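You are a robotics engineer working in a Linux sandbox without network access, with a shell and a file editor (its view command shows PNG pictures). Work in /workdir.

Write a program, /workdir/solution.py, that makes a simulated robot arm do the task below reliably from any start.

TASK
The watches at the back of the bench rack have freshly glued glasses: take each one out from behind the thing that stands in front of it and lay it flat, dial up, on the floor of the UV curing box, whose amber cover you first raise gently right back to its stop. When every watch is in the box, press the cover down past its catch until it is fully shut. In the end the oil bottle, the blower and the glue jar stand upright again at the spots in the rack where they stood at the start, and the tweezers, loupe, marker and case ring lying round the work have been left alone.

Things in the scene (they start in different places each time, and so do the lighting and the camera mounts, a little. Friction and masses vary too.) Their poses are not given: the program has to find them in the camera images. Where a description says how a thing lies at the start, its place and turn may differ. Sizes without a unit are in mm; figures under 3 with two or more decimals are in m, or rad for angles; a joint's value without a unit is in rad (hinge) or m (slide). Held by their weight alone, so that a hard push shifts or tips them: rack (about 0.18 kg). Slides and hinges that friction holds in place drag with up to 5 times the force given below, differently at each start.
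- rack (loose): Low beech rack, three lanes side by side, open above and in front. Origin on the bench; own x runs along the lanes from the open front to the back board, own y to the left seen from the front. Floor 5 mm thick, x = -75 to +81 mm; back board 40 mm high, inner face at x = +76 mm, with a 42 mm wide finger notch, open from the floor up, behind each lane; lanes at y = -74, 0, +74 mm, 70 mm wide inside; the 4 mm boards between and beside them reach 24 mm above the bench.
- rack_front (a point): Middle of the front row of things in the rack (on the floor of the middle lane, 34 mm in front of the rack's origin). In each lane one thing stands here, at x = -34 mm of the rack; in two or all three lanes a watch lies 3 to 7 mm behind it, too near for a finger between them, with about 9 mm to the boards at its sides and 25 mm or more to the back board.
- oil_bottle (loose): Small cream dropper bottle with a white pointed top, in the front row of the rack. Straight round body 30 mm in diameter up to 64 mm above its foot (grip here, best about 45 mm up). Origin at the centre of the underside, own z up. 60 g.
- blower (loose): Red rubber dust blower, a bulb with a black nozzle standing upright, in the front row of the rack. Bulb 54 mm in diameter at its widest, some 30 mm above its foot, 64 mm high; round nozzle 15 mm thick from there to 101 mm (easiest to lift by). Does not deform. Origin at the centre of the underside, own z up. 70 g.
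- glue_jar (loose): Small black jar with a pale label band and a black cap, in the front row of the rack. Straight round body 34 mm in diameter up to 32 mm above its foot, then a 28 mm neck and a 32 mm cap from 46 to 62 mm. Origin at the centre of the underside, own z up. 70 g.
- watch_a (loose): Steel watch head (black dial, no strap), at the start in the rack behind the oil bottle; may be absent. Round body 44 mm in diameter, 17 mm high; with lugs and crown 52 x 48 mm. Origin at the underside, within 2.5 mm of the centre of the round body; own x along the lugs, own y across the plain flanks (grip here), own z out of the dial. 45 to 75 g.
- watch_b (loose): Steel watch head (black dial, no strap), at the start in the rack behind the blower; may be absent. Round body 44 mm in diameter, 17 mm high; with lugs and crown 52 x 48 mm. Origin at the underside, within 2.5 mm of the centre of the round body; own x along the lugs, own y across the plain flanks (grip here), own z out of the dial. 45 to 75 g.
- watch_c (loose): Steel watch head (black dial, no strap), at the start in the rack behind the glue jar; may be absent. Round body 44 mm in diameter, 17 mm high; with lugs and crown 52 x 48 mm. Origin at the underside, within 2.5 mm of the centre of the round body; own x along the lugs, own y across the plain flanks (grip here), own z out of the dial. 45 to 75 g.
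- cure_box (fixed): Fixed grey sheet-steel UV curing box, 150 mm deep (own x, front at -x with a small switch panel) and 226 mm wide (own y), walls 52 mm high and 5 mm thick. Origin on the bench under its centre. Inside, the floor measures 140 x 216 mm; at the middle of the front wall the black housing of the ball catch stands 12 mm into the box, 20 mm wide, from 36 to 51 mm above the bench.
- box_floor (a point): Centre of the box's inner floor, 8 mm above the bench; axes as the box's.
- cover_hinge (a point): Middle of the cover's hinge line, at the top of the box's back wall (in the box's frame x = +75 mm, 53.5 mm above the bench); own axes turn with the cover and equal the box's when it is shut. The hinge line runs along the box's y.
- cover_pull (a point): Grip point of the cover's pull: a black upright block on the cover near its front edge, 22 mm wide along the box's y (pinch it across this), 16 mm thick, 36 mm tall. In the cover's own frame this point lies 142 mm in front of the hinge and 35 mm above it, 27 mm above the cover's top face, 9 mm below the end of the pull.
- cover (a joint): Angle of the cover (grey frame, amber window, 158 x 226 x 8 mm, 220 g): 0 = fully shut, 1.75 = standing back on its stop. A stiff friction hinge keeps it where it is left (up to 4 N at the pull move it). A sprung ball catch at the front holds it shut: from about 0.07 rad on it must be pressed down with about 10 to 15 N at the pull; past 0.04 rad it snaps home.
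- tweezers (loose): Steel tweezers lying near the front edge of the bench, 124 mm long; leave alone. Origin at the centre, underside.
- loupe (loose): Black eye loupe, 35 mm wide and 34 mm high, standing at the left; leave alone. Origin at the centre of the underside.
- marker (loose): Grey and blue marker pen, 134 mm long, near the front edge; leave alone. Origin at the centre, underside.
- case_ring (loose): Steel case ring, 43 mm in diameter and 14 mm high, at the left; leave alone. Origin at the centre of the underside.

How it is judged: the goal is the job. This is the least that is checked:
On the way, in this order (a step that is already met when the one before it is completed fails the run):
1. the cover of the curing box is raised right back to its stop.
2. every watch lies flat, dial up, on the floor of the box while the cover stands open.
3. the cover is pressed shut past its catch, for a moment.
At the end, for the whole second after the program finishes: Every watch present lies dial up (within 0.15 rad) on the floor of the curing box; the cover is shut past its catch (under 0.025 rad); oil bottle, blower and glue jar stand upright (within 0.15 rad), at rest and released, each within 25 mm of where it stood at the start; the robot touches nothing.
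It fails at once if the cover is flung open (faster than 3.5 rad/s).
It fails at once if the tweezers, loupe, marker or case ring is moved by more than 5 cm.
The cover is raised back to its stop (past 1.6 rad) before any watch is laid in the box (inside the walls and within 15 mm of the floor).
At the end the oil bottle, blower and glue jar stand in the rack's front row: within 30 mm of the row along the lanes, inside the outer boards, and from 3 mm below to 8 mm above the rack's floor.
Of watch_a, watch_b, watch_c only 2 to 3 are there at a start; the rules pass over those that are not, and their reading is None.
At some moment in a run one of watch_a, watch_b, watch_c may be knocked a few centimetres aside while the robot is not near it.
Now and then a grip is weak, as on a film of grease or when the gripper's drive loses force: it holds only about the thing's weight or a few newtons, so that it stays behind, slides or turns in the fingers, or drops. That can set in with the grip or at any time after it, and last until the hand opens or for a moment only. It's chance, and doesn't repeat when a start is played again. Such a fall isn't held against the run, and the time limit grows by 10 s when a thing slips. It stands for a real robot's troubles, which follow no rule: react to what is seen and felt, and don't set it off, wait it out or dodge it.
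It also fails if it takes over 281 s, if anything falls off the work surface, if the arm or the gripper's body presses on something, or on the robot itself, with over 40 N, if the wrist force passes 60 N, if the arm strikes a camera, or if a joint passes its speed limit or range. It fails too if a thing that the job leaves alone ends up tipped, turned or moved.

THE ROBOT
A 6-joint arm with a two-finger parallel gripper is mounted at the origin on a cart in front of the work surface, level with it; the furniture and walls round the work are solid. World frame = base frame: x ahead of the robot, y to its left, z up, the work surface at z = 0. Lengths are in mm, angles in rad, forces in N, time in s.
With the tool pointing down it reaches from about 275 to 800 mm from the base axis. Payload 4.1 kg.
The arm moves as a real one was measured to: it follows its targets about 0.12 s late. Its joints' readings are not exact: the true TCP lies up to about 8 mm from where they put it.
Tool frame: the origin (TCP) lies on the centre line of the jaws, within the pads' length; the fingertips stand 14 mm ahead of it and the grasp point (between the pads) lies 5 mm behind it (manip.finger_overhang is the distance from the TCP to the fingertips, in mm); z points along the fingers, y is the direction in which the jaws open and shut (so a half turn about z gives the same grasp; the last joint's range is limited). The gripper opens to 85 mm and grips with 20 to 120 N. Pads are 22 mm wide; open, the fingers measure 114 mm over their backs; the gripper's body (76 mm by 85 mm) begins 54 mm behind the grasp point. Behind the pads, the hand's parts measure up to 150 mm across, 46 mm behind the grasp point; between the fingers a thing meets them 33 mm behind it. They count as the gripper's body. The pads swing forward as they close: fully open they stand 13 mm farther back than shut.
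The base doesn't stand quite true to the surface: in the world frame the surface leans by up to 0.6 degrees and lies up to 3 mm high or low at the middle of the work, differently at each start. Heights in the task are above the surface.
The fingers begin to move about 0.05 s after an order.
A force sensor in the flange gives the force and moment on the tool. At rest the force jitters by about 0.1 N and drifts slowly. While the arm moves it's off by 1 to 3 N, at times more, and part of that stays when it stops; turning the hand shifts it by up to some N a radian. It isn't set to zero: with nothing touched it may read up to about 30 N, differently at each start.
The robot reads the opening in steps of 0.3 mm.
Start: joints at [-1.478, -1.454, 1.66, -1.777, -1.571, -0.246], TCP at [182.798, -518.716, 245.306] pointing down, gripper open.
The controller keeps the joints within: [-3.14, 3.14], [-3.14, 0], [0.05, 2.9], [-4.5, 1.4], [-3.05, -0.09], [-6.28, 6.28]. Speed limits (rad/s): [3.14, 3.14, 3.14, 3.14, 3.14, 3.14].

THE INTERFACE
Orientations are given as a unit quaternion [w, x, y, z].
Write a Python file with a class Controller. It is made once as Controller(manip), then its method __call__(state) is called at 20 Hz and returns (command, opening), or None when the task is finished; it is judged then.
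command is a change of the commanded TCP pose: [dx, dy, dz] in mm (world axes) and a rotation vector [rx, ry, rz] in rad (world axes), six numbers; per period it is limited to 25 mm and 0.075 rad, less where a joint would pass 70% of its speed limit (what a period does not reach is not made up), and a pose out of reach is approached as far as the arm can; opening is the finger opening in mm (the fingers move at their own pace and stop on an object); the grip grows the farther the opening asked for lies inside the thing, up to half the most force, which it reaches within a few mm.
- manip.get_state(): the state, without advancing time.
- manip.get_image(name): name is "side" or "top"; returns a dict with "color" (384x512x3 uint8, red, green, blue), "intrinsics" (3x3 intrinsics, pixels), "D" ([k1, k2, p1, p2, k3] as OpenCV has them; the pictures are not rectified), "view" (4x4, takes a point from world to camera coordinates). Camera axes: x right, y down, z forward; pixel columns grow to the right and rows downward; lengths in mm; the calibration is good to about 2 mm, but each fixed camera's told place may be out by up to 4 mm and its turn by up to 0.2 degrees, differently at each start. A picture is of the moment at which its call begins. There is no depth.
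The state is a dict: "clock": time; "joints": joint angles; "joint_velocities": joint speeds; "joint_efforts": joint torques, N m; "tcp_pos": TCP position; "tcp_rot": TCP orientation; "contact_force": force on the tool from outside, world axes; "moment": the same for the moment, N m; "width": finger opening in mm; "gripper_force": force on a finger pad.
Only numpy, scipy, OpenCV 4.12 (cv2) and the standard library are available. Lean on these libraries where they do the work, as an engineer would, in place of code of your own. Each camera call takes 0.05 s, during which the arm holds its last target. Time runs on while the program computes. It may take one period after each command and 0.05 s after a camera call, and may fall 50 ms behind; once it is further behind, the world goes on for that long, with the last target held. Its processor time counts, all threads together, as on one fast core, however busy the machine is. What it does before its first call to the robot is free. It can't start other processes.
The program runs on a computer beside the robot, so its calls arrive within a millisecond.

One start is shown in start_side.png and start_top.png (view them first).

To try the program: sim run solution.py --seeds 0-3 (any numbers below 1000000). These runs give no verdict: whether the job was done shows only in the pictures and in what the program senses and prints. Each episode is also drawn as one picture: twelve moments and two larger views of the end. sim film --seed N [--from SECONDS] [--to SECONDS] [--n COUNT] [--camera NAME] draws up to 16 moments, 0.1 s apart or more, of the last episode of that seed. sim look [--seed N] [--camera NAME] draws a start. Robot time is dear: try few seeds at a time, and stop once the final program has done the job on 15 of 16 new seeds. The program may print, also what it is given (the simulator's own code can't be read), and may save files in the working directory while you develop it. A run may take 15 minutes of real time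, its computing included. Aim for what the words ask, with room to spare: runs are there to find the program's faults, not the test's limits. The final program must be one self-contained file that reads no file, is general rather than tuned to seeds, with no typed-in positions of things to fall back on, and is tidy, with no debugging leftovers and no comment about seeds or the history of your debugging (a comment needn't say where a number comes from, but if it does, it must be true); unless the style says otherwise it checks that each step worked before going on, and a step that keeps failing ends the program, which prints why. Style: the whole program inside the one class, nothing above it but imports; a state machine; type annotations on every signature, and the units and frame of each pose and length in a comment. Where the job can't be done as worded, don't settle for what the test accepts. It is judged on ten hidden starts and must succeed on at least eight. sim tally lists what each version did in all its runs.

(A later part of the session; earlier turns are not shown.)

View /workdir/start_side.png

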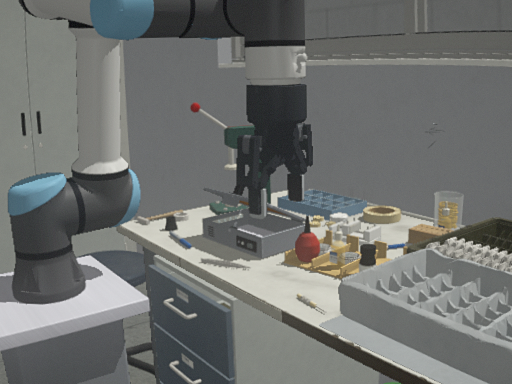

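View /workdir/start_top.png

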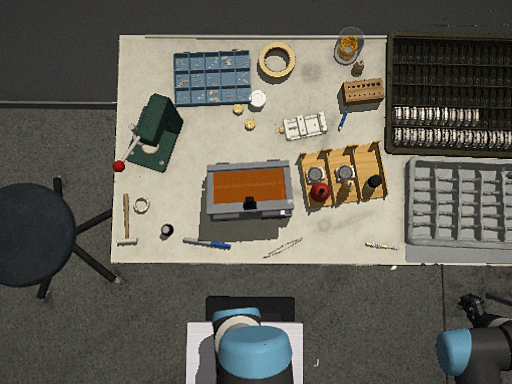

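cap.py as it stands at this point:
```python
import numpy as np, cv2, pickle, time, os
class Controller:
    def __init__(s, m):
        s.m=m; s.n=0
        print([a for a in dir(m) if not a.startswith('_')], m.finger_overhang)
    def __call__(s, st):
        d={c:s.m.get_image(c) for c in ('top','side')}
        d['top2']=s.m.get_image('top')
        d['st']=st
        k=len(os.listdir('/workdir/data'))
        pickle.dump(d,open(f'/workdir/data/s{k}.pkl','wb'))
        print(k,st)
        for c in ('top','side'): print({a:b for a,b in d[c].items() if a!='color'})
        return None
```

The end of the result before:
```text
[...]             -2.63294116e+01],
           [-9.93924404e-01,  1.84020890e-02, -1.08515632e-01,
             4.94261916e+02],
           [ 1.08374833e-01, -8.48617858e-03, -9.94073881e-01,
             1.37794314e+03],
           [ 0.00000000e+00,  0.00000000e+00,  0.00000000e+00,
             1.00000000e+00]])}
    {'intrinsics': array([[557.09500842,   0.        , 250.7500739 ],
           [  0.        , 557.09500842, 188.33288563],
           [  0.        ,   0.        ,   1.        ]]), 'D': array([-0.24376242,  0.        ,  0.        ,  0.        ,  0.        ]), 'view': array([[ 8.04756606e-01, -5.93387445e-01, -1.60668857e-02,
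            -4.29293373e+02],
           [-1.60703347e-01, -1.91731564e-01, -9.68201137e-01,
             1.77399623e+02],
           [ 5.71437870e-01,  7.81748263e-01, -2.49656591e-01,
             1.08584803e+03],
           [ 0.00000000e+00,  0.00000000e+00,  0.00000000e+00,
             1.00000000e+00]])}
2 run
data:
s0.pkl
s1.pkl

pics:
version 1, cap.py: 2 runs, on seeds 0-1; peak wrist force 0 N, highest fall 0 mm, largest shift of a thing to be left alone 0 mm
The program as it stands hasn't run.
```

```bash
cd /workdir; sed -i '/print/d' cap.py; sim run cap.py --seeds 2-15 | grep -c ran; sim look --seed 3; ls pics; cat > v.py <<'E'
import pickle,cv2,numpy as np,sys
def proj(c,P):
    P=np.asarray(P,float).reshape(-1,3); V=c['view']; q=P@V[:3,:3].T+V[:3,3]
    return cv2.projectPoints(q,np.zeros(3),np.zeros(3),c['intrinsics'],c['D'])[0].reshape(-1,2)
if __name__=='__main__':
  for k in (0,1):
    d=pickle.load(open(f'data/s{k}.pkl','rb'))
    t=d['top']['color'][120:260,190:410]; s=d['side']['color'][170:300,190:410]
    o=np.vstack([cv2.resize(x,None,fx=6,fy=6,interpolation=cv2.INTER_CUBIC) for x in (t,s)])
    cv2.imwrite(f'z{k}.png',o[...,::-1])
    print(np.std(d['top']['color'].astype(float)-d['top2']['color']))
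    for c in ('top','side'): print(np.linalg.inv(d[c]['view'])[:3,3])
E
python3 v.py
```

View /workdir/z0.png

View /workdir/z1.png

```text
14
picture: /workdir/pics/look_1.png
look_1.png
4.4371903721084305
[ 327.63363738  -21.00769968 1428.00597135]
[ -267.55237968 -1077.28140519   403.32001907]
4.507376216165605
[ 341.4187311   -23.7259851  1423.58199781]
[ -246.50929455 -1069.58400266   435.95022723]
```

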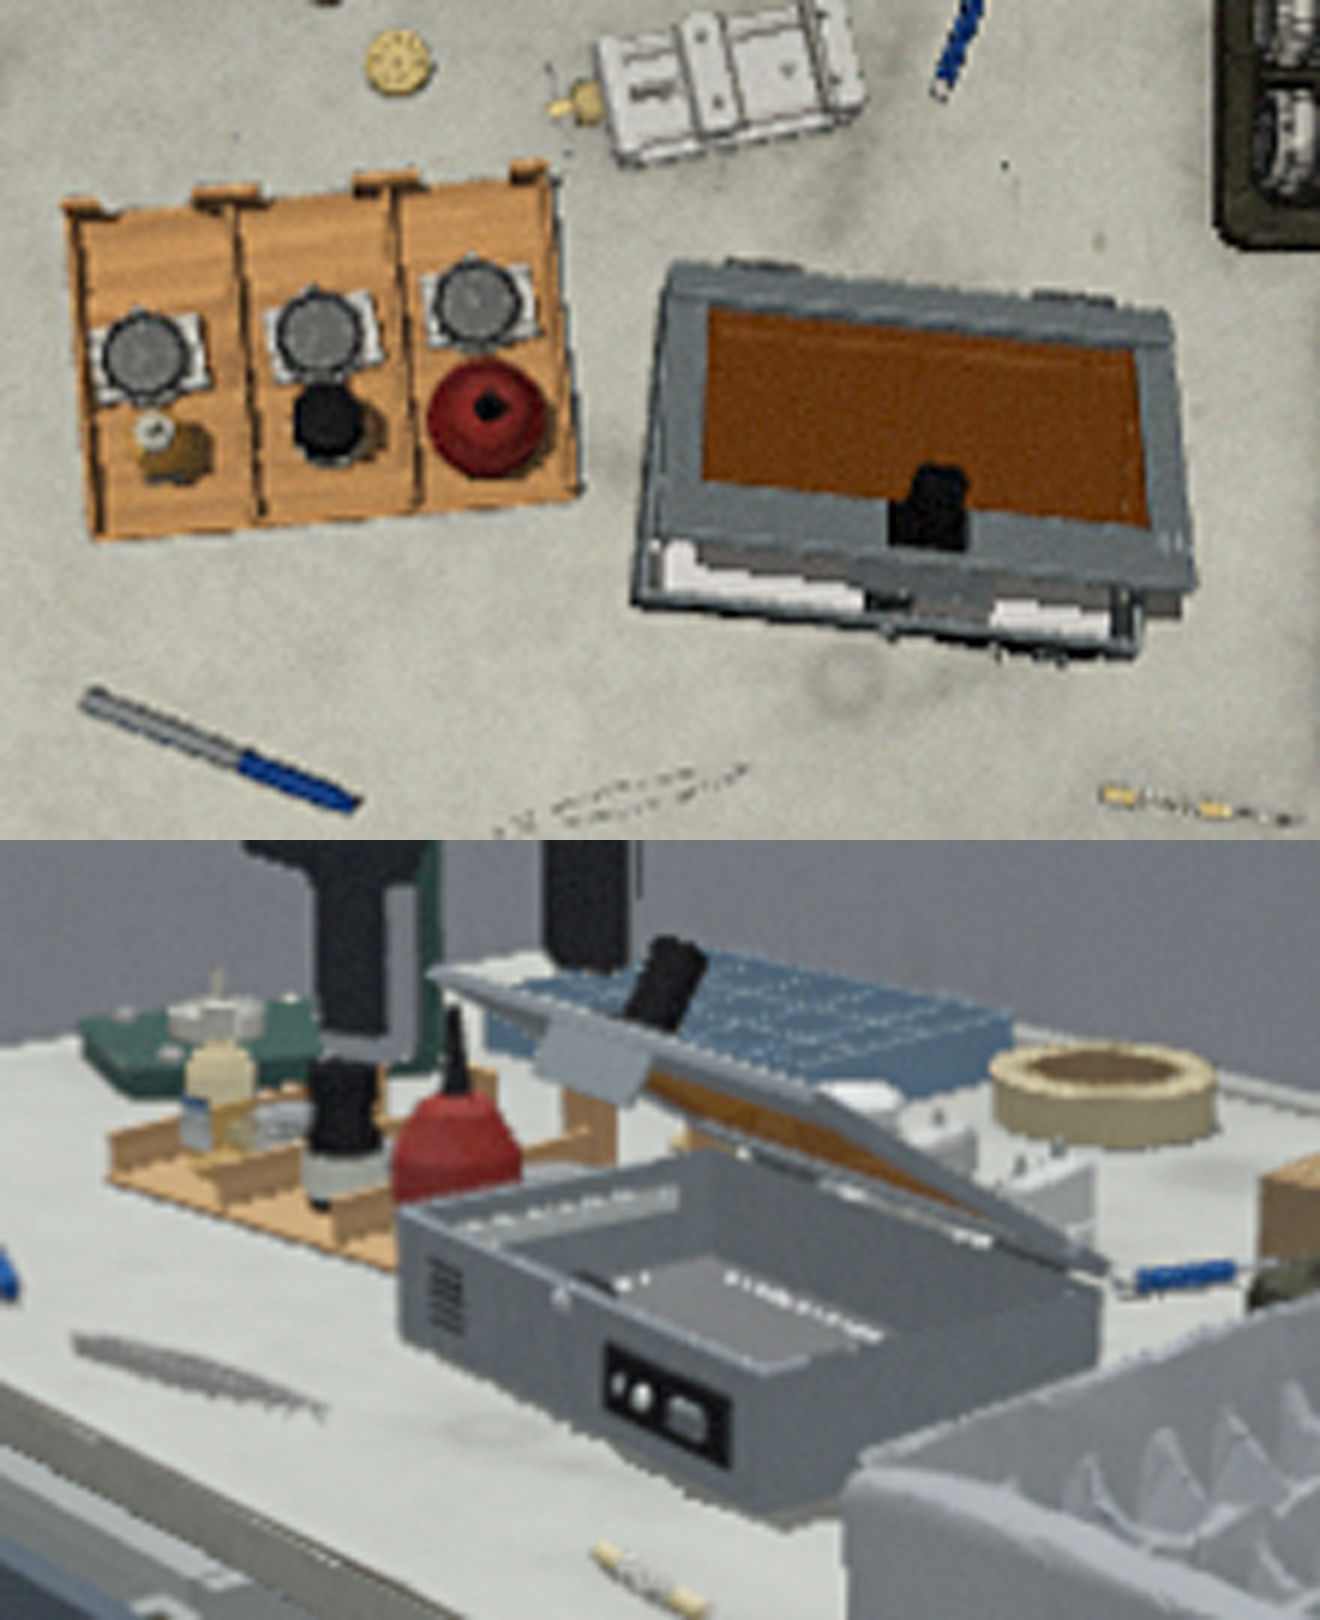

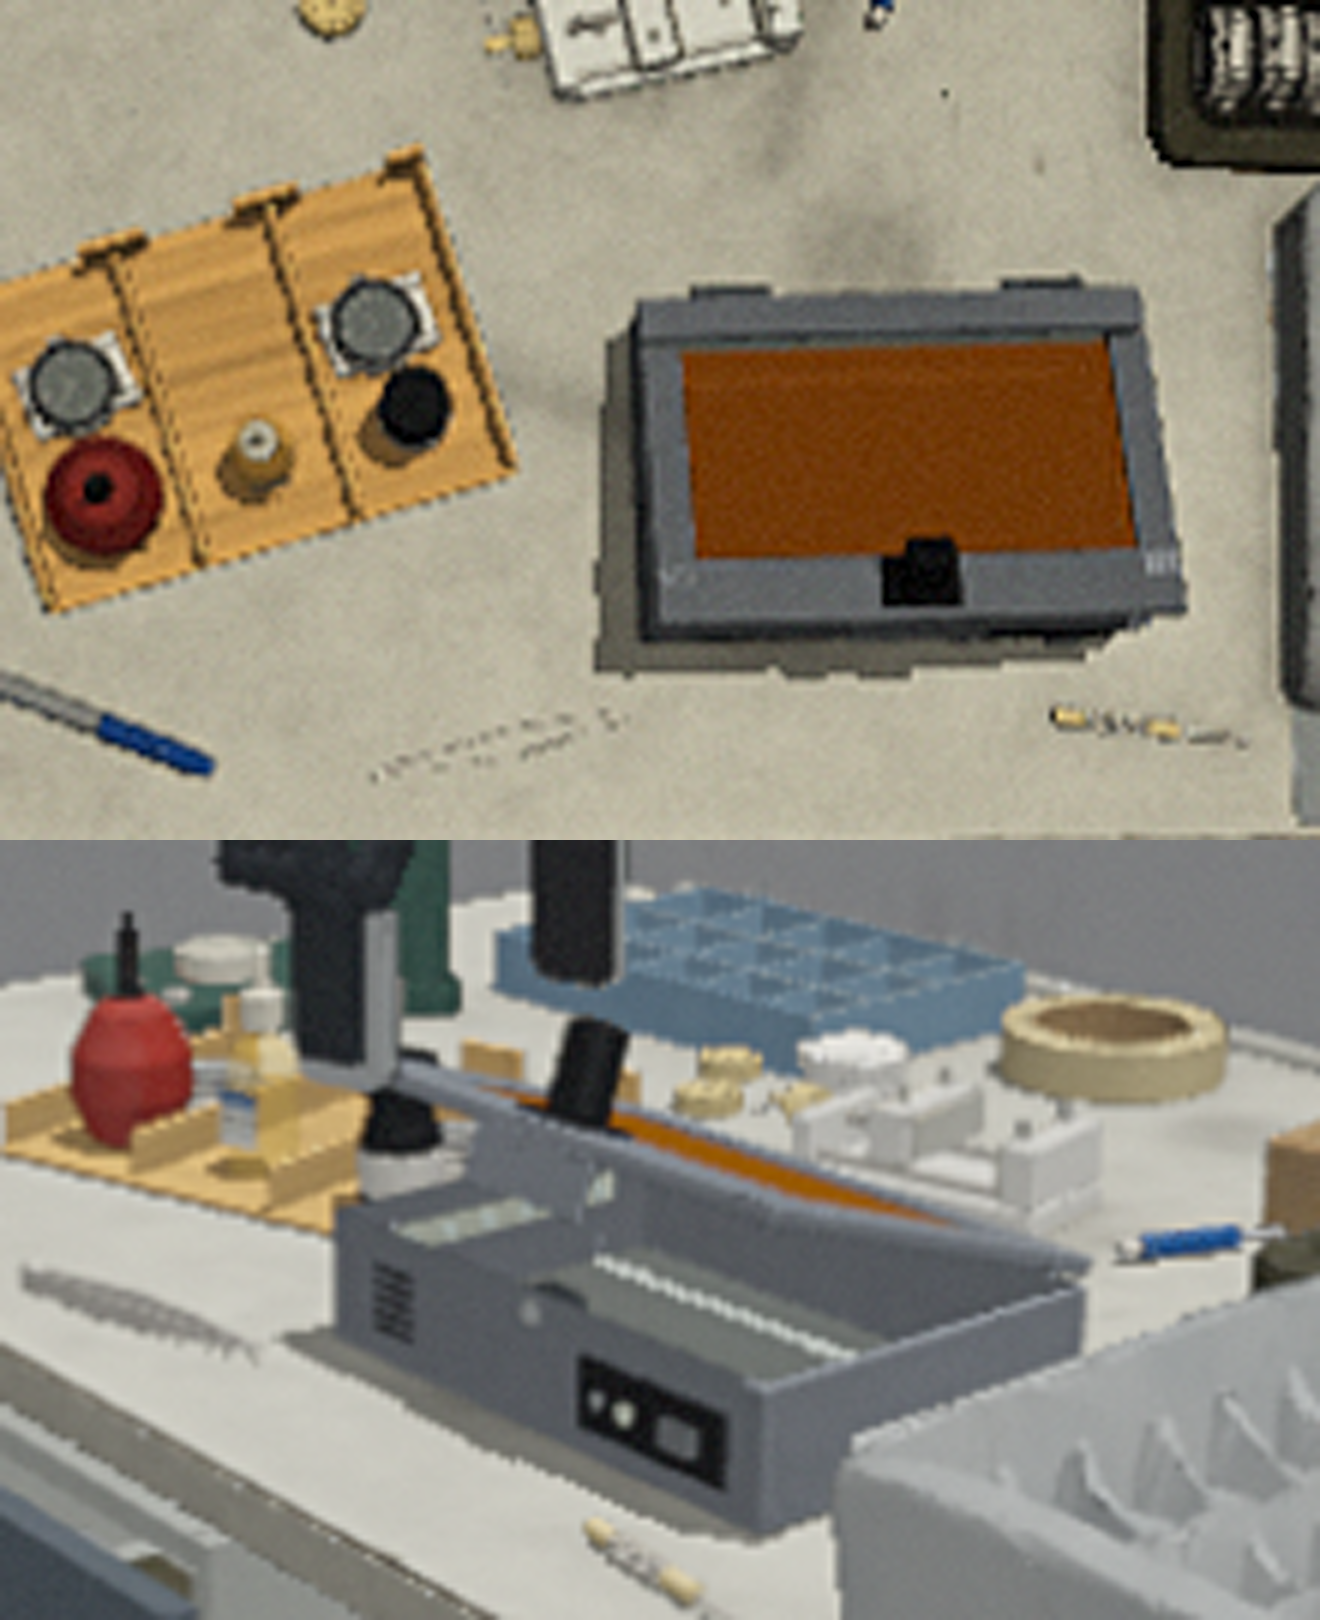

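```bash
cd /workdir; cat > m.py <<'E'
import pickle,cv2,numpy as np
for c,sl,f in (('top',np.s_[110:270,160:420],1.9),('side',np.s_[160:310,160:420],1.9)):
    ims=[cv2.resize(pickle.load(open(f'data/s{k}.pkl','rb'))[c]['color'][sl],None,fx=f,fy=f,interpolation=cv2.INTER_CUBIC) for k in range(16)]
    cv2.imwrite(f'm_{c}.png',np.vstack([np.hstack(ims[i*4:i*4+4]) for i in range(4)])[...,::-1])
E
python3 m.py
```

View /workdir/m_top.png

View /workdir/m_side.png

View /workdir/pics/look_1.png

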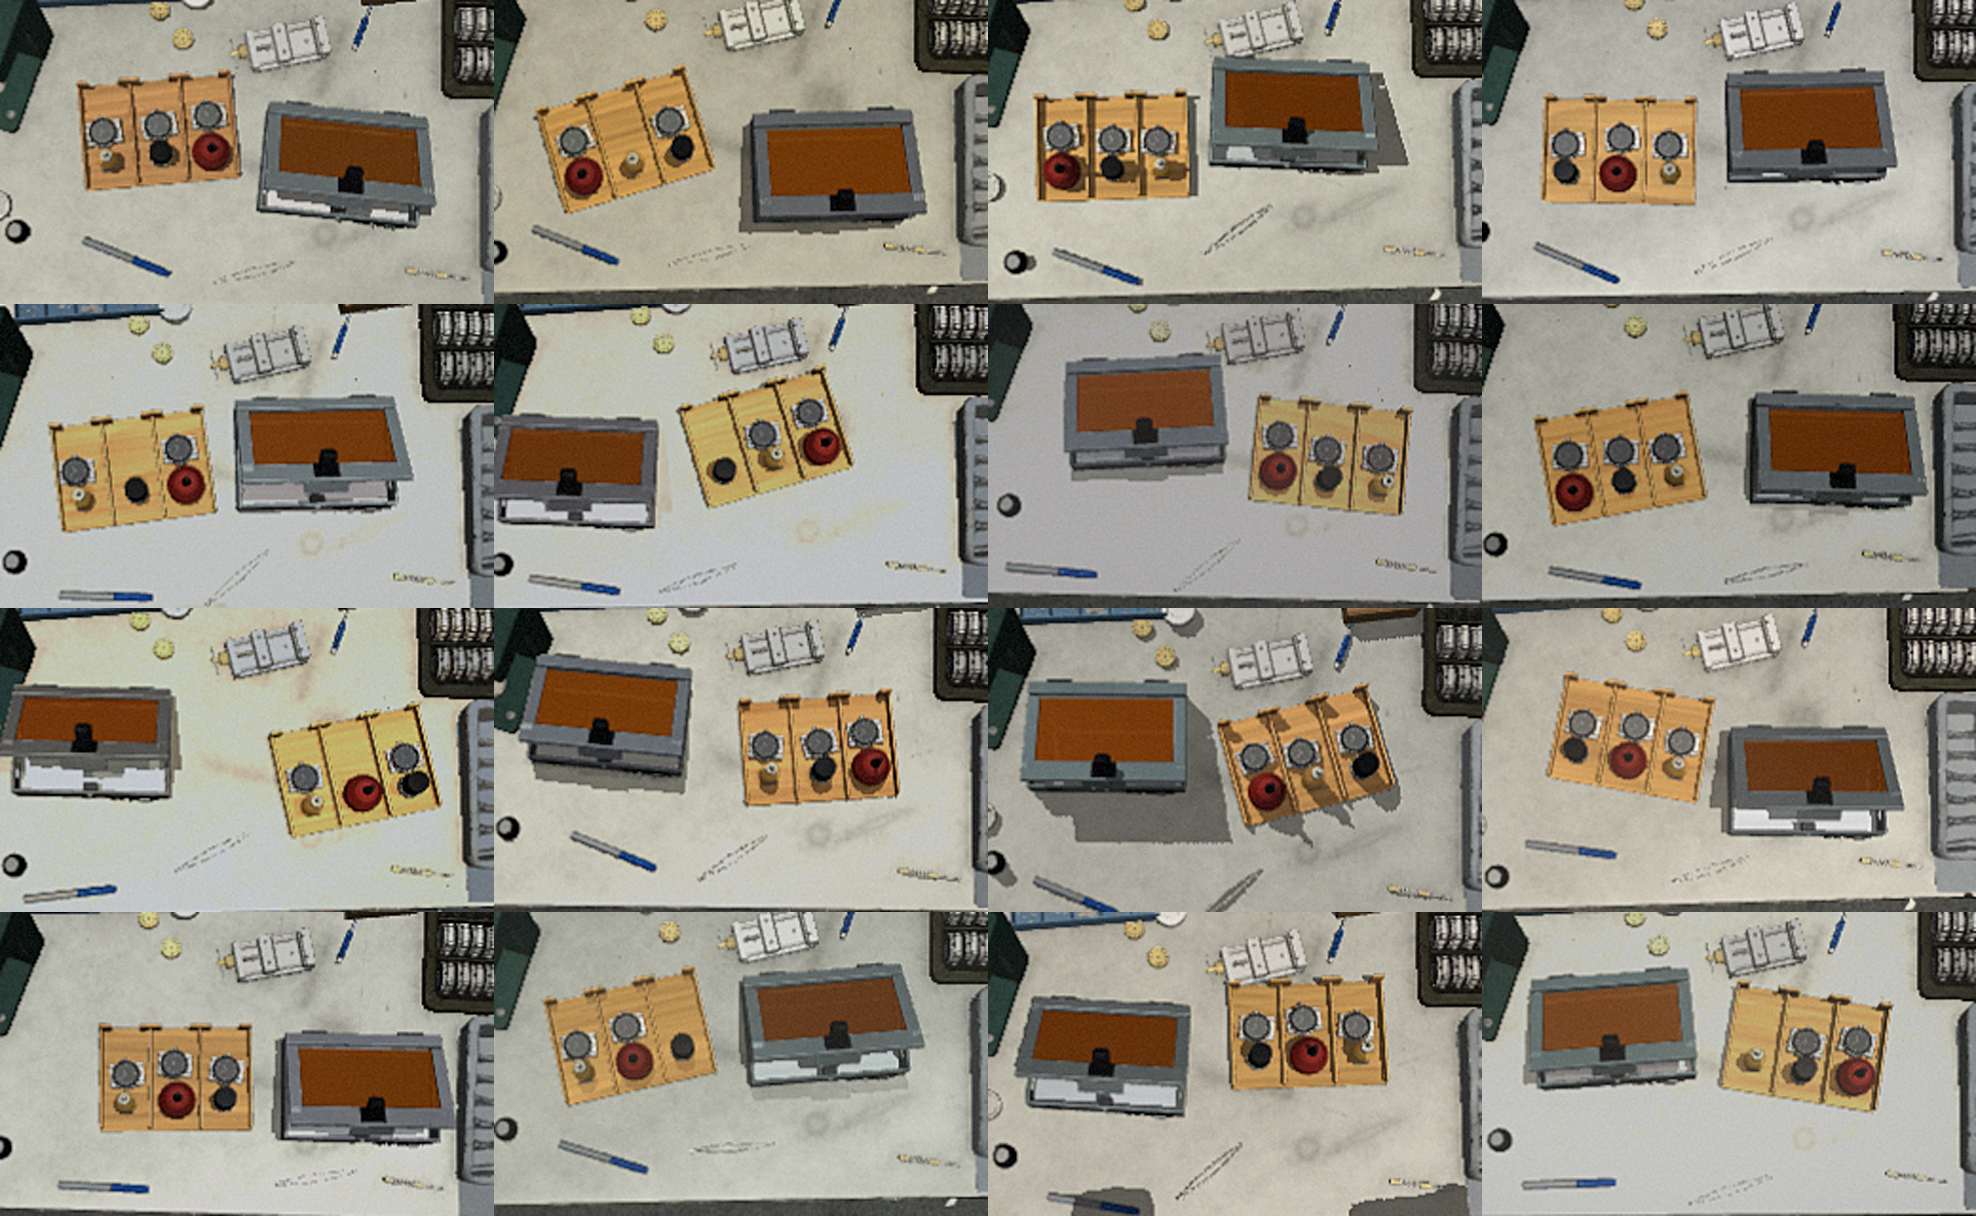

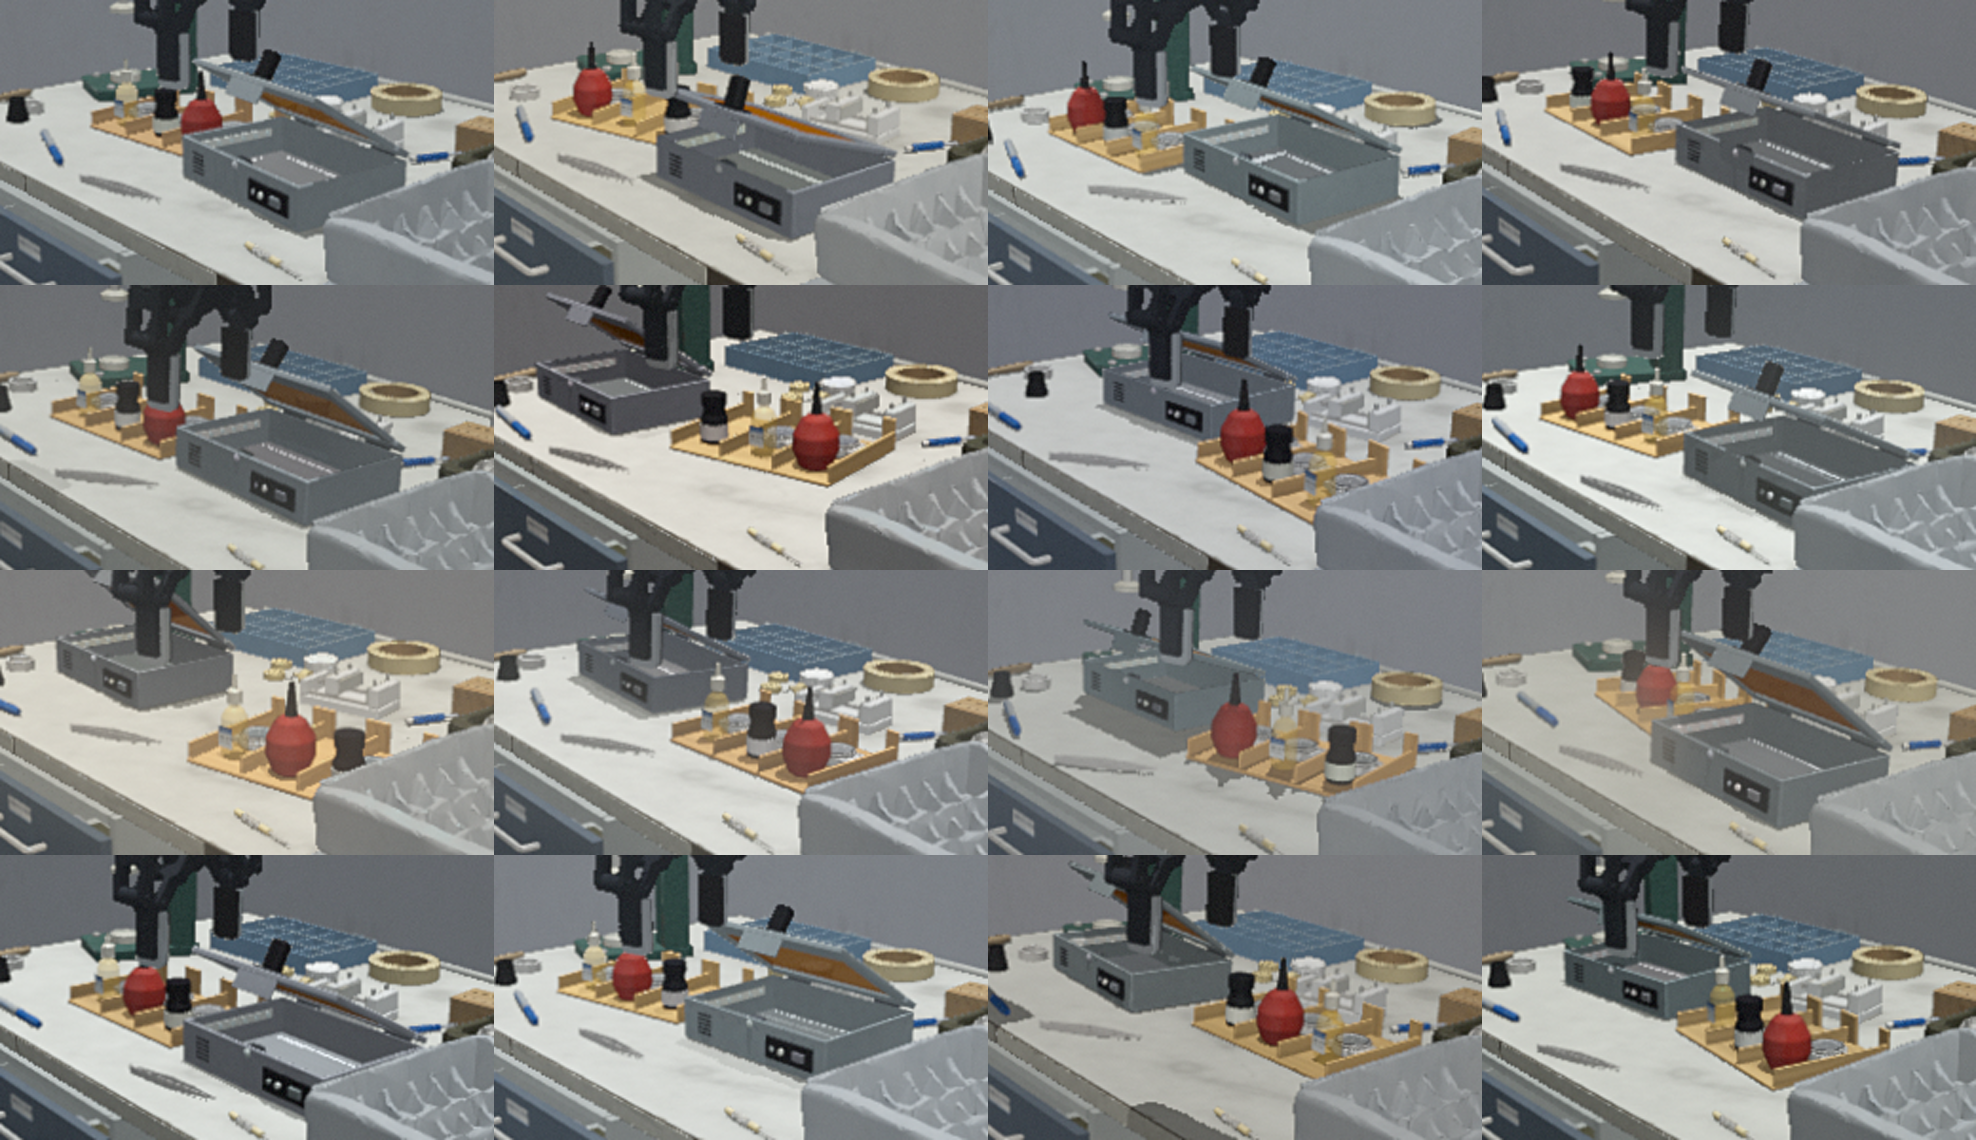

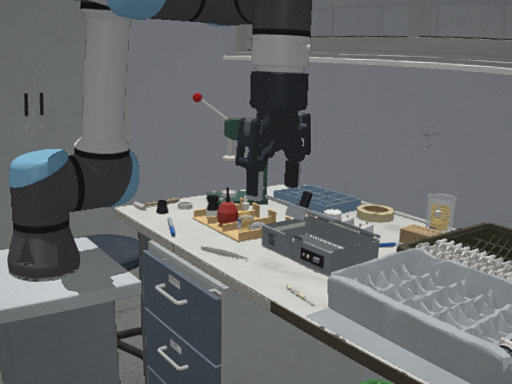

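```bash
cd /workdir; mkdir -p ex; cat > ex1.py <<'E'
import numpy as np, cv2, pickle, os
from scipy.spatial.transform import Rotation as R
class Controller:
    def __init__(s, m):
        s.m=m; s.g=None; s.w=85; s.log=[]; s.ims={}
    def __call__(s, st):
        s.st=st
        if s.g is None:
            s.p=st['tcp_pos'].copy(); s.r=R.from_quat(st['tcp_rot'],scalar_first=True); s.g=s.run()
        s.log.append((dict(st),s.p.copy()))
        try: p,r=next(s.g)
        except StopIteration:
            pickle.dump((s.log,s.ims),open(f'/workdir/ex/e{len(os.listdir("/workdir/ex"))}.pkl','wb')); return None
        c=np.r_[p-s.p,(r*s.r.inv()).as_rotvec()]; s.p=p; s.r=r
        return c,s.w
    def mv(s,p,r,v=250):
        p=np.array(p,float);p0=s.p;r0=s.r;rv=(r*r0.inv()).as_rotvec()
        n=int(max(np.linalg.norm(p-p0)/v,np.linalg.norm(rv)/0.9,0.4)*1.5*20)
        for i in range(1,n+1):
            t=i/n;u=t*t*(3-2*t); yield p0+(p-p0)*u,R.from_rotvec(rv*u)*r0
        yield from s.wait(8)
    def wait(s,n):
        for i in range(n): yield s.p,s.r
    def snap(s,n): s.ims[n]=({c:s.m.get_image(c) for c in('top','side')},s.st)
    def run(s):
        D=R.from_euler('x',np.pi)
        s.w=0
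        yield from s.mv([290,-100,230],D); s.snap('look')
        T=R.from_euler('y',-0.6)*D
        yield from s.mv([440,-120,60],T); s.snap('t1')
        yield from s.mv([440,120,60],T); s.snap('t2')
        yield from s.mv([440,120,60],R.from_euler('y',-0.6)*R.from_euler('z',-np.pi/2)*D); s.snap('t3')
        yield from s.mv([430,100,35],R.from_euler('z',-np.pi/2)*D); s.snap('v')
        f0=s.st['contact_force'][2]
        while s.st['contact_force'][2]-f0<8 and s.p[2]>0: yield s.p+[0,0,-.4],s.r
        yield from s.wait(10)
        yield from s.mv(s.p+[0,0,30],s.r)
        s.w=62; yield from s.wait(15); s.snap('o')
E
sim run ex1.py --seeds 3; cat > a1.py <<'E'
import pickle,cv2,numpy as np
from v import proj
np.set_printoptions(precision=2,suppress=True,linewidth=200)
log,ims=pickle.load(open('ex/e0.pkl','rb'))
for i,(s,p) in enumerate(log):
    if i%5==0 or (p[2]<19): print(round(s['clock'],2),p,s['tcp_pos']-p,s['contact_force'],s['moment'],round(s['width'],1),round(s['gripper_force'],1))
rows=[]
for c in ('top','side'):
    r=[]
    for n in ('t1','t2','t3','v','o'):
        im,st=ims[n];u=proj(im[c],st['tcp_pos'])[0].round().astype(int)
        r.append(cv2.resize(im[c]['color'][u[1]-32:u[1]+32,u[0]-32:u[0]+32],None,fx=6,fy=6,interpolation=cv2.INTER_NEAREST))
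    rows.append(np.hstack(r))
rows.append(np.hstack([ims['look'][0]['top']['color'],ims['look'][0]['side']['color'],ims['t2'][0]['top']['color'],ims['t2'][0]['side']['color']])[:,:1920])
cv2.imwrite('z.png',np.vstack(rows)[...,::-1])
E
python3 a1.py
```

View /workdir/z.png

```text
seed 3: ran (17.65 s)
  peaks (forces smoothed over 0.04 s; joint_speed as a share of its limit): {'wrist_N': 39.43, 'joint_speed': 0.54}
seed 3 drawn, picture: /workdir/pics/film_17_3.png
1 run
0.0 [ 182.8  -518.72  245.31] [0. 0. 0.] [3.1  0.14 0.6 ] [-0.01 -0.04  0.03] 85.3 0.0
0.25 [ 185.69 -507.43  244.9 ] [-1.79 -6.82  0.17] [ 2.24 -0.17 -0.06] [-0.06 -0.03  0.02] 59.1 0.0
0.5 [ 193.55 -476.73  243.77] [ -3.76 -14.71   0.52] [ 2.06 -1.92  0.41] [-0.06 -0.02  0.02] 20.3 0.0
0.75 [ 205.17 -431.36  242.11] [ -5.19 -20.59   0.81] [ 2.67 -0.15  0.42] [-0.03 -0.03  0.02] 0.0 0.0
1.0 [ 219.33 -376.04  240.09] [ -6.1  -24.43   1.04] [ 2.43  0.11 -0.22] [-0.02 -0.03  0.03] 0.0 0.0
1.25 [ 234.82 -315.51  237.88] [ -6.47 -26.23   1.13] [ 2.05 -0.4   0.62] [-0.   -0.03  0.  ] 0.0 0.0
1.5 [ 250.44 -254.51  235.65] [ -6.35 -26.     1.11] [ 1.37 -0.18 -0.96] [ 0.   -0.04  0.02] 0.0 0.0
1.75 [ 264.97 -197.78  233.57] [ -5.75 -23.76   0.98] [ 2.96 -0.72  1.23] [ 0.01 -0.05  0.01] 0.0 0.0
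2.0 [ 277.19 -150.03  231.83] [ -4.71 -19.49   0.78] [1.61 0.41 1.06] [ 0.03 -0.05  0.  ] 0.0 0.0
2.25 [ 285.9  -116.02  230.59] [ -3.21 -13.17   0.53] [2.48 0.31 0.27] [ 0.04 -0.05  0.  ] 0.0 0.0
2.5 [ 289.88 -100.48  230.02] [-1.18 -4.8   0.2 ] [ 1.96 -0.27  0.02] [ 0.06 -0.06 -0.  ] 0.0 0.0
2.75 [ 290. -100.  230.] [-0.03 -0.08  0.01] [ 1.25 -0.11 -0.42] [ 0.01 -0.05 -0.  ] 0.0 0.0
3.1 [ 290.6  -100.08  229.32] [-0.58  0.08  0.66] [ 1.5  -0.76  0.23] [ 0.   -0.02  0.01] 0.0 0.0
3.35 [ 308.93 -102.52  208.55] [-9.63  1.18 11.26] [ 1.53 -0.17  0.28] [0.01 0.05 0.01] 0.0 0.0
3.6 [ 344.4  -107.25  168.34] [-15.76   1.84  18.27] [0.91 0.3  0.96] [0.01 0.23 0.01] 0.0 0.0
3.85 [ 385.6  -112.75  121.66] [-16.95   1.72  19.72] [ 1.26 -0.49  0.11] [0.01 0.46 0.01] 0.0 0.0
4.1 [ 421.07 -117.48   81.45] [-13.54   1.23  15.72] [2.26 0.   0.2 ] [ 0.   0.7 -0. ] 0.0 0.0
4.35 [ 439.4  -119.92   60.68] [-5.74  0.57  6.21] [ 1.81 -0.66 -1.12] [-0.    0.89 -0.01] 0.0 0.0
4.6 [ 440. -120.   60.] [-0.21  0.05 -0.02] [ 1.99 -0.34  0.43] [ 0.01  0.9  -0.  ] 0.0 0.0
4.95 [ 440.  -119.1   60. ] [ 0.01 -0.86  0.01] [1.16 0.27 0.38] [-0.01  0.9  -0.  ] 0.0 0.0
5.2 [440.   -91.66  60.  ] [  0.06 -14.9   -0.  ] [ 1.63 -1.12 -0.42] [-0.06  0.9  -0.05] 0.0 0.0
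5.45 [440.   -37.98  60.  ] [  0.22 -24.63  -0.07] [ 2.71 -0.78  0.71] [-0.04  0.9  -0.03] 0.0 0.0
5.7 [440.    25.54  60.  ] [  0.31 -27.41  -0.12] [1.34 1.25 0.73] [0.01 0.9  0.  ] 0.0 0.0
5.95 [440.   82.5  60. ] [  0.23 -23.16  -0.12] [ 2.6   0.3  -0.07] [0.05 0.9  0.03] 0.0 0.0
6.2 [440.  116.5  60. ] [  0.09 -11.76  -0.04] [ 1.69 -0.59  0.09] [0.08 0.9  0.05] 0.0 0.0
6.45 [440. 120.  60.] [-0.02 -0.35 -0.  ] [ 1.71 -0.07  0.27] [0.04 0.9  0.02] 0.0 0.0
6.7 [440. 120.  60.] [-0.01  0.   -0.01] [ 1.86 -0.03  0.61] [0.02 0.89 0.01] 0.0 0.0
7.05 [440. 120.  60.] [0.   0.01 0.  ] [ 2.21 -0.12  0.3 ] [0.01 0.9  0.  ] 0.0 0.0
7.3 [440. 120.  60.] [-0.    0.01 -0.01] [ 1.94 -0.06 -0.64] [0.02 0.9  0.  ] 0.0 0.0
7.55 [440. 120.  60.] [-0.    0.01  0.  ] [ 2.55 -0.27 -0.75] [0.03 0.88 0.01] 0.0 0.0
7.8 [440. 120.  60.] [-0.01 -0.   -0.01] [ 2.1  -1.45  0.19] [0.02 0.88 0.01] 0.0 0.0
8.05 [440. 120.  60.] [-0.  0. -0.] [ 2.74 -0.55  0.36] [0.01 0.88 0.01] 0.0 0.0
8.3 [440. 120.  60.] [-0.01  0.   -0.01] [2.05 0.03 1.37] [0.01 0.88 0.02] 0.0 0.0
8.55 [440. 120.  60.] [-0.  0. -0.] [ 3.17 -0.54  0.07] [0.01 0.88 0.03] 0.0 0.0
8.8 [440. 120.  60.] [-0.  0. -0.] [ 2.54 -0.13  0.58] [0.01 0.86 0.03] 0.0 0.0
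9.05 [440. 120.  60.] [0. 0. 0.] [ 2.85  0.32 -0.23] [0.01 0.86 0.02] 0.0 0.0
9.3 [440. 120.  60.] [-0.01  0.01 -0.02] [ 2.68 -0.38  1.08] [0.02 0.87 0.03] 0.0 0.0
9.55 [440. 120.  60.] [-0.   -0.01 -0.  ] [ 2.78 -0.62  0.77] [0.   0.87 0.02] 0.0 0.0
9.8 [440. 120.  60.] [-0.01  0.   -0.01] [ 3.11 -0.76  0.57] [0.01 0.85 0.02] 0.0 0.0
10.15 [438.44 116.88  56.09] [0.8  1.83 1.88] [ 2.73 -0.51  0.4 ] [0.01 0.84 0.03] 0.0 0.0
10.4 [435.  110.   47.5] [1.9  3.1  3.32] [2.86 0.56 0.19] [0.02 0.57 0.03] 0.0 0.0
10.65 [431.56 103.12  38.91] [1.84 2.74 3.12] [ 2.29 -0.11 -1.07] [0.01 0.21 0.02] 0.0 0.0
10.9 [430. 100.  35.] [0.71 0.79 1.01] [ 3.34 -0.7  -0.22] [-0.01 -0.08  0.02] 0.0 0.0
11.15 [430. 100.  35.] [0.04 0.   0.  ] [ 3.68 -0.6   0.27] [ 0.01 -0.07  0.03] 0.0 0.0
11.5 [430.  100.   34.2] [ 0.02 -0.    0.66] [ 3.17 -0.   -0.13] [ 0.01 -0.07  0.02] 0.0 0.0
11.75 [430.  100.   32.2] [-0.    0.    0.86] [ 3.04 -0.49 -0.26] [ 0.   -0.07  0.02] 0.0 0.0
12.0 [430.  100.   30.2] [-0.   -0.    0.86] [3.62 0.05 0.21] [ 0.01 -0.06  0.03] 0.0 0.0
12.25 [430.  100.   28.2] [ 0.   -0.    0.86] [ 3.49 -0.47  0.26] [ 0.01 -0.07  0.03] 0.0 0.0
12.5 [430.  100.   26.2] [-0.01  0.01  0.86] [ 3.13 -0.36  0.42] [ 0.01 -0.06  0.02] 0.0 0.0
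12.75 [430.  100.   24.2] [-0.01  0.    0.85] [ 3.08 -0.96  0.21] [ 0.01 -0.06  0.03] 0.0 0.0
13.0 [430.  100.   22.2] [-0.01  0.    0.85] [ 3.19 -0.17 -0.11] [ 0.02 -0.07  0.03] 0.0 0.0
13.25 [430.  100.   20.2] [-0.   -0.    0.86] [ 3.24 -0.51  0.24] [ 0.01 -0.07  0.02] 0.0 0.0
13.45 [430.  100.   18.6] [-0.01  0.    0.86] [ 3.04 -0.23  0.11] [ 0.02 -0.07  0.03] 0.0 0.0
13.5 [430.  100.   18.2] [-0.   -0.    0.86] [ 3.46 -0.05  0.04] [ 0.02 -0.07  0.03] 0.0 0.0
13.55 [430.  100.   17.8] [-0.   -0.    0.86] [3.23 0.   0.19] [ 0.01 -0.07  0.03] 0.0 0.0
13.6 [430.  100.   17.4] [-0.    0.    0.86] [ 3.31 -0.22 -0.45] [ 0.02 -0.08  0.03] 0.0 0.0
13.65 [430. 100.  17.] [-0.    0.    0.86] [ 3.94  0.18 -0.05] [ 0.01 -0.08  0.02] 0.0 0.0
13.7 [430.  100.   16.6] [-0.    0.    0.86] [ 3.46 -0.12  0.37] [ 0.01 -0.08  0.03] 0.0 0.0
13.75 [430.  100.   16.2] [-0.01  0.    0.86] [ 2.88 -0.58  0.71] [ 0.02 -0.07  0.02] 0.0 0.0
13.8 [430.  100.   15.8] [0.   0.   0.86] [ 2.62 -0.44  0.65] [ 0.01 -0.08  0.02] 0.0 0.0
13.85 [430.  100.   15.4] [0.   0.   0.86] [ 3.03 -0.76  0.42] [ 0.01 -0.07  0.03] 0.0 0.0
13.9 [430. 100.  15.] [ 0.   -0.    0.86] [ 2.86 -0.21  0.22] [ 0.01 -0.06  0.02] 0.0 0.0
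13.95 [430.  100.   14.6] [-0.   -0.    0.86] [2.9  0.11 1.77] [ 0.02 -0.04  0.03] 0.0 0.8
14.0 [430.  100.   14.2] [ 0.14 -0.    1.02] [-3.69  0.07 17.25] [0.06 1.7  0.03] -0.0 8.4
14.05 [430.  100.   14.2] [ 0.23 -0.01  0.94] [-10.03  -0.07  30.8 ] [0.06 3.59 0.04] -0.0 15.2
14.1 [430.  100.   14.2] [ 0.24 -0.01  0.89] [-12.95  -0.06  35.45] [0.03 4.31 0.04] 0.0 17.5
14.15 [430.  100.   14.2] [ 0.26 -0.    0.9 ] [-13.28  -0.22  35.97] [-0.    4.49  0.05] 0.0 17.9
14.2 [430.  100.   14.2] [0.26 0.01 0.89] [-13.6   -0.02  35.75] [-0.02  4.54  0.05] 0.0 18.0
14.25 [430.  100.   14.2] [0.26 0.   0.9 ] [-13.47  -0.04  36.05] [-0.03  4.55  0.05] 0.0 18.0
14.3 [430.  100.   14.2] [0.27 0.   0.9 ] [-13.51  -0.5   36.16] [-0.02  4.55  0.04] 0.0 18.0
14.35 [430.  100.   14.2] [0.26 0.   0.9 ] [-13.36  -0.85  36.08] [-0.03  4.56  0.05] 0.0 17.9
14.4 [430.  100.   14.2] [0.27 0.   0.9 ] [-13.52  -0.52  35.84] [-0.02  4.56  0.05] 0.0 17.9
14.45 [430.  100.   14.2] [0.26 0.   0.89] [-13.74  -0.14  35.84] [-0.02  4.56  0.04] 0.0 17.9
14.5 [430.  100.   14.2] [0.27 0.   0.9 ] [-13.43  -0.28  35.87] [-0.02  4.55  0.05] 0.0 17.9
14.55 [430.   100.    14.79] [0.27 0.01 0.33] [-12.96  -0.44  34.35] [-0.02  4.38  0.04] 0.0 17.2
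14.6 [430.   100.    16.42] [ 0.16  0.01 -1.2 ] [-7.25 -0.31 19.63] [-0.03  2.66  0.04] -0.0 9.8
14.65 [430.   100.    18.89] [ 0.02  0.03 -3.25] [ 3.03 -0.44 -0.47] [ 0.02 -0.06  0.03] -0.0 0.0
14.75 [430.   100.    25.48] [-0.09  0.01 -6.44] [ 3.02  0.44 -0.55] [ 0.02 -0.06  0.02] 0.0 0.0
15.0 [430.   100.    41.98] [ 0.05 -0.   -6.29] [ 2.99 -0.38 -0.33] [ 0.01 -0.07  0.02] 0.0 0.0
15.25 [430.  100.   44.2] [ 0.08  0.   -0.19] [ 3.18 -0.03  0.45] [ 0.01 -0.08  0.02] 0.0 0.0
15.5 [430.  100.   44.2] [-0.  0. -0.] [ 3.43 -0.03  0.12] [ 0.01 -0.07  0.03] 0.0 0.0
15.75 [430.  100.   44.2] [-0.  0.  0.] [ 3.49 -0.4   0.13] [ 0.01 -0.07  0.03] 28.3 0.0
16.0 [430.  100.   44.2] [ 0.01 -0.    0.  ] [ 3.53 -0.48  0.05] [ 0.01 -0.07  0.03] 61.9 0.0
16.25 [430.  100.   44.2] [-0.   -0.01 -0.  ] [ 3.43 -0.35 -0.03] [ 0.01 -0.08  0.03] 61.9 0.0
```

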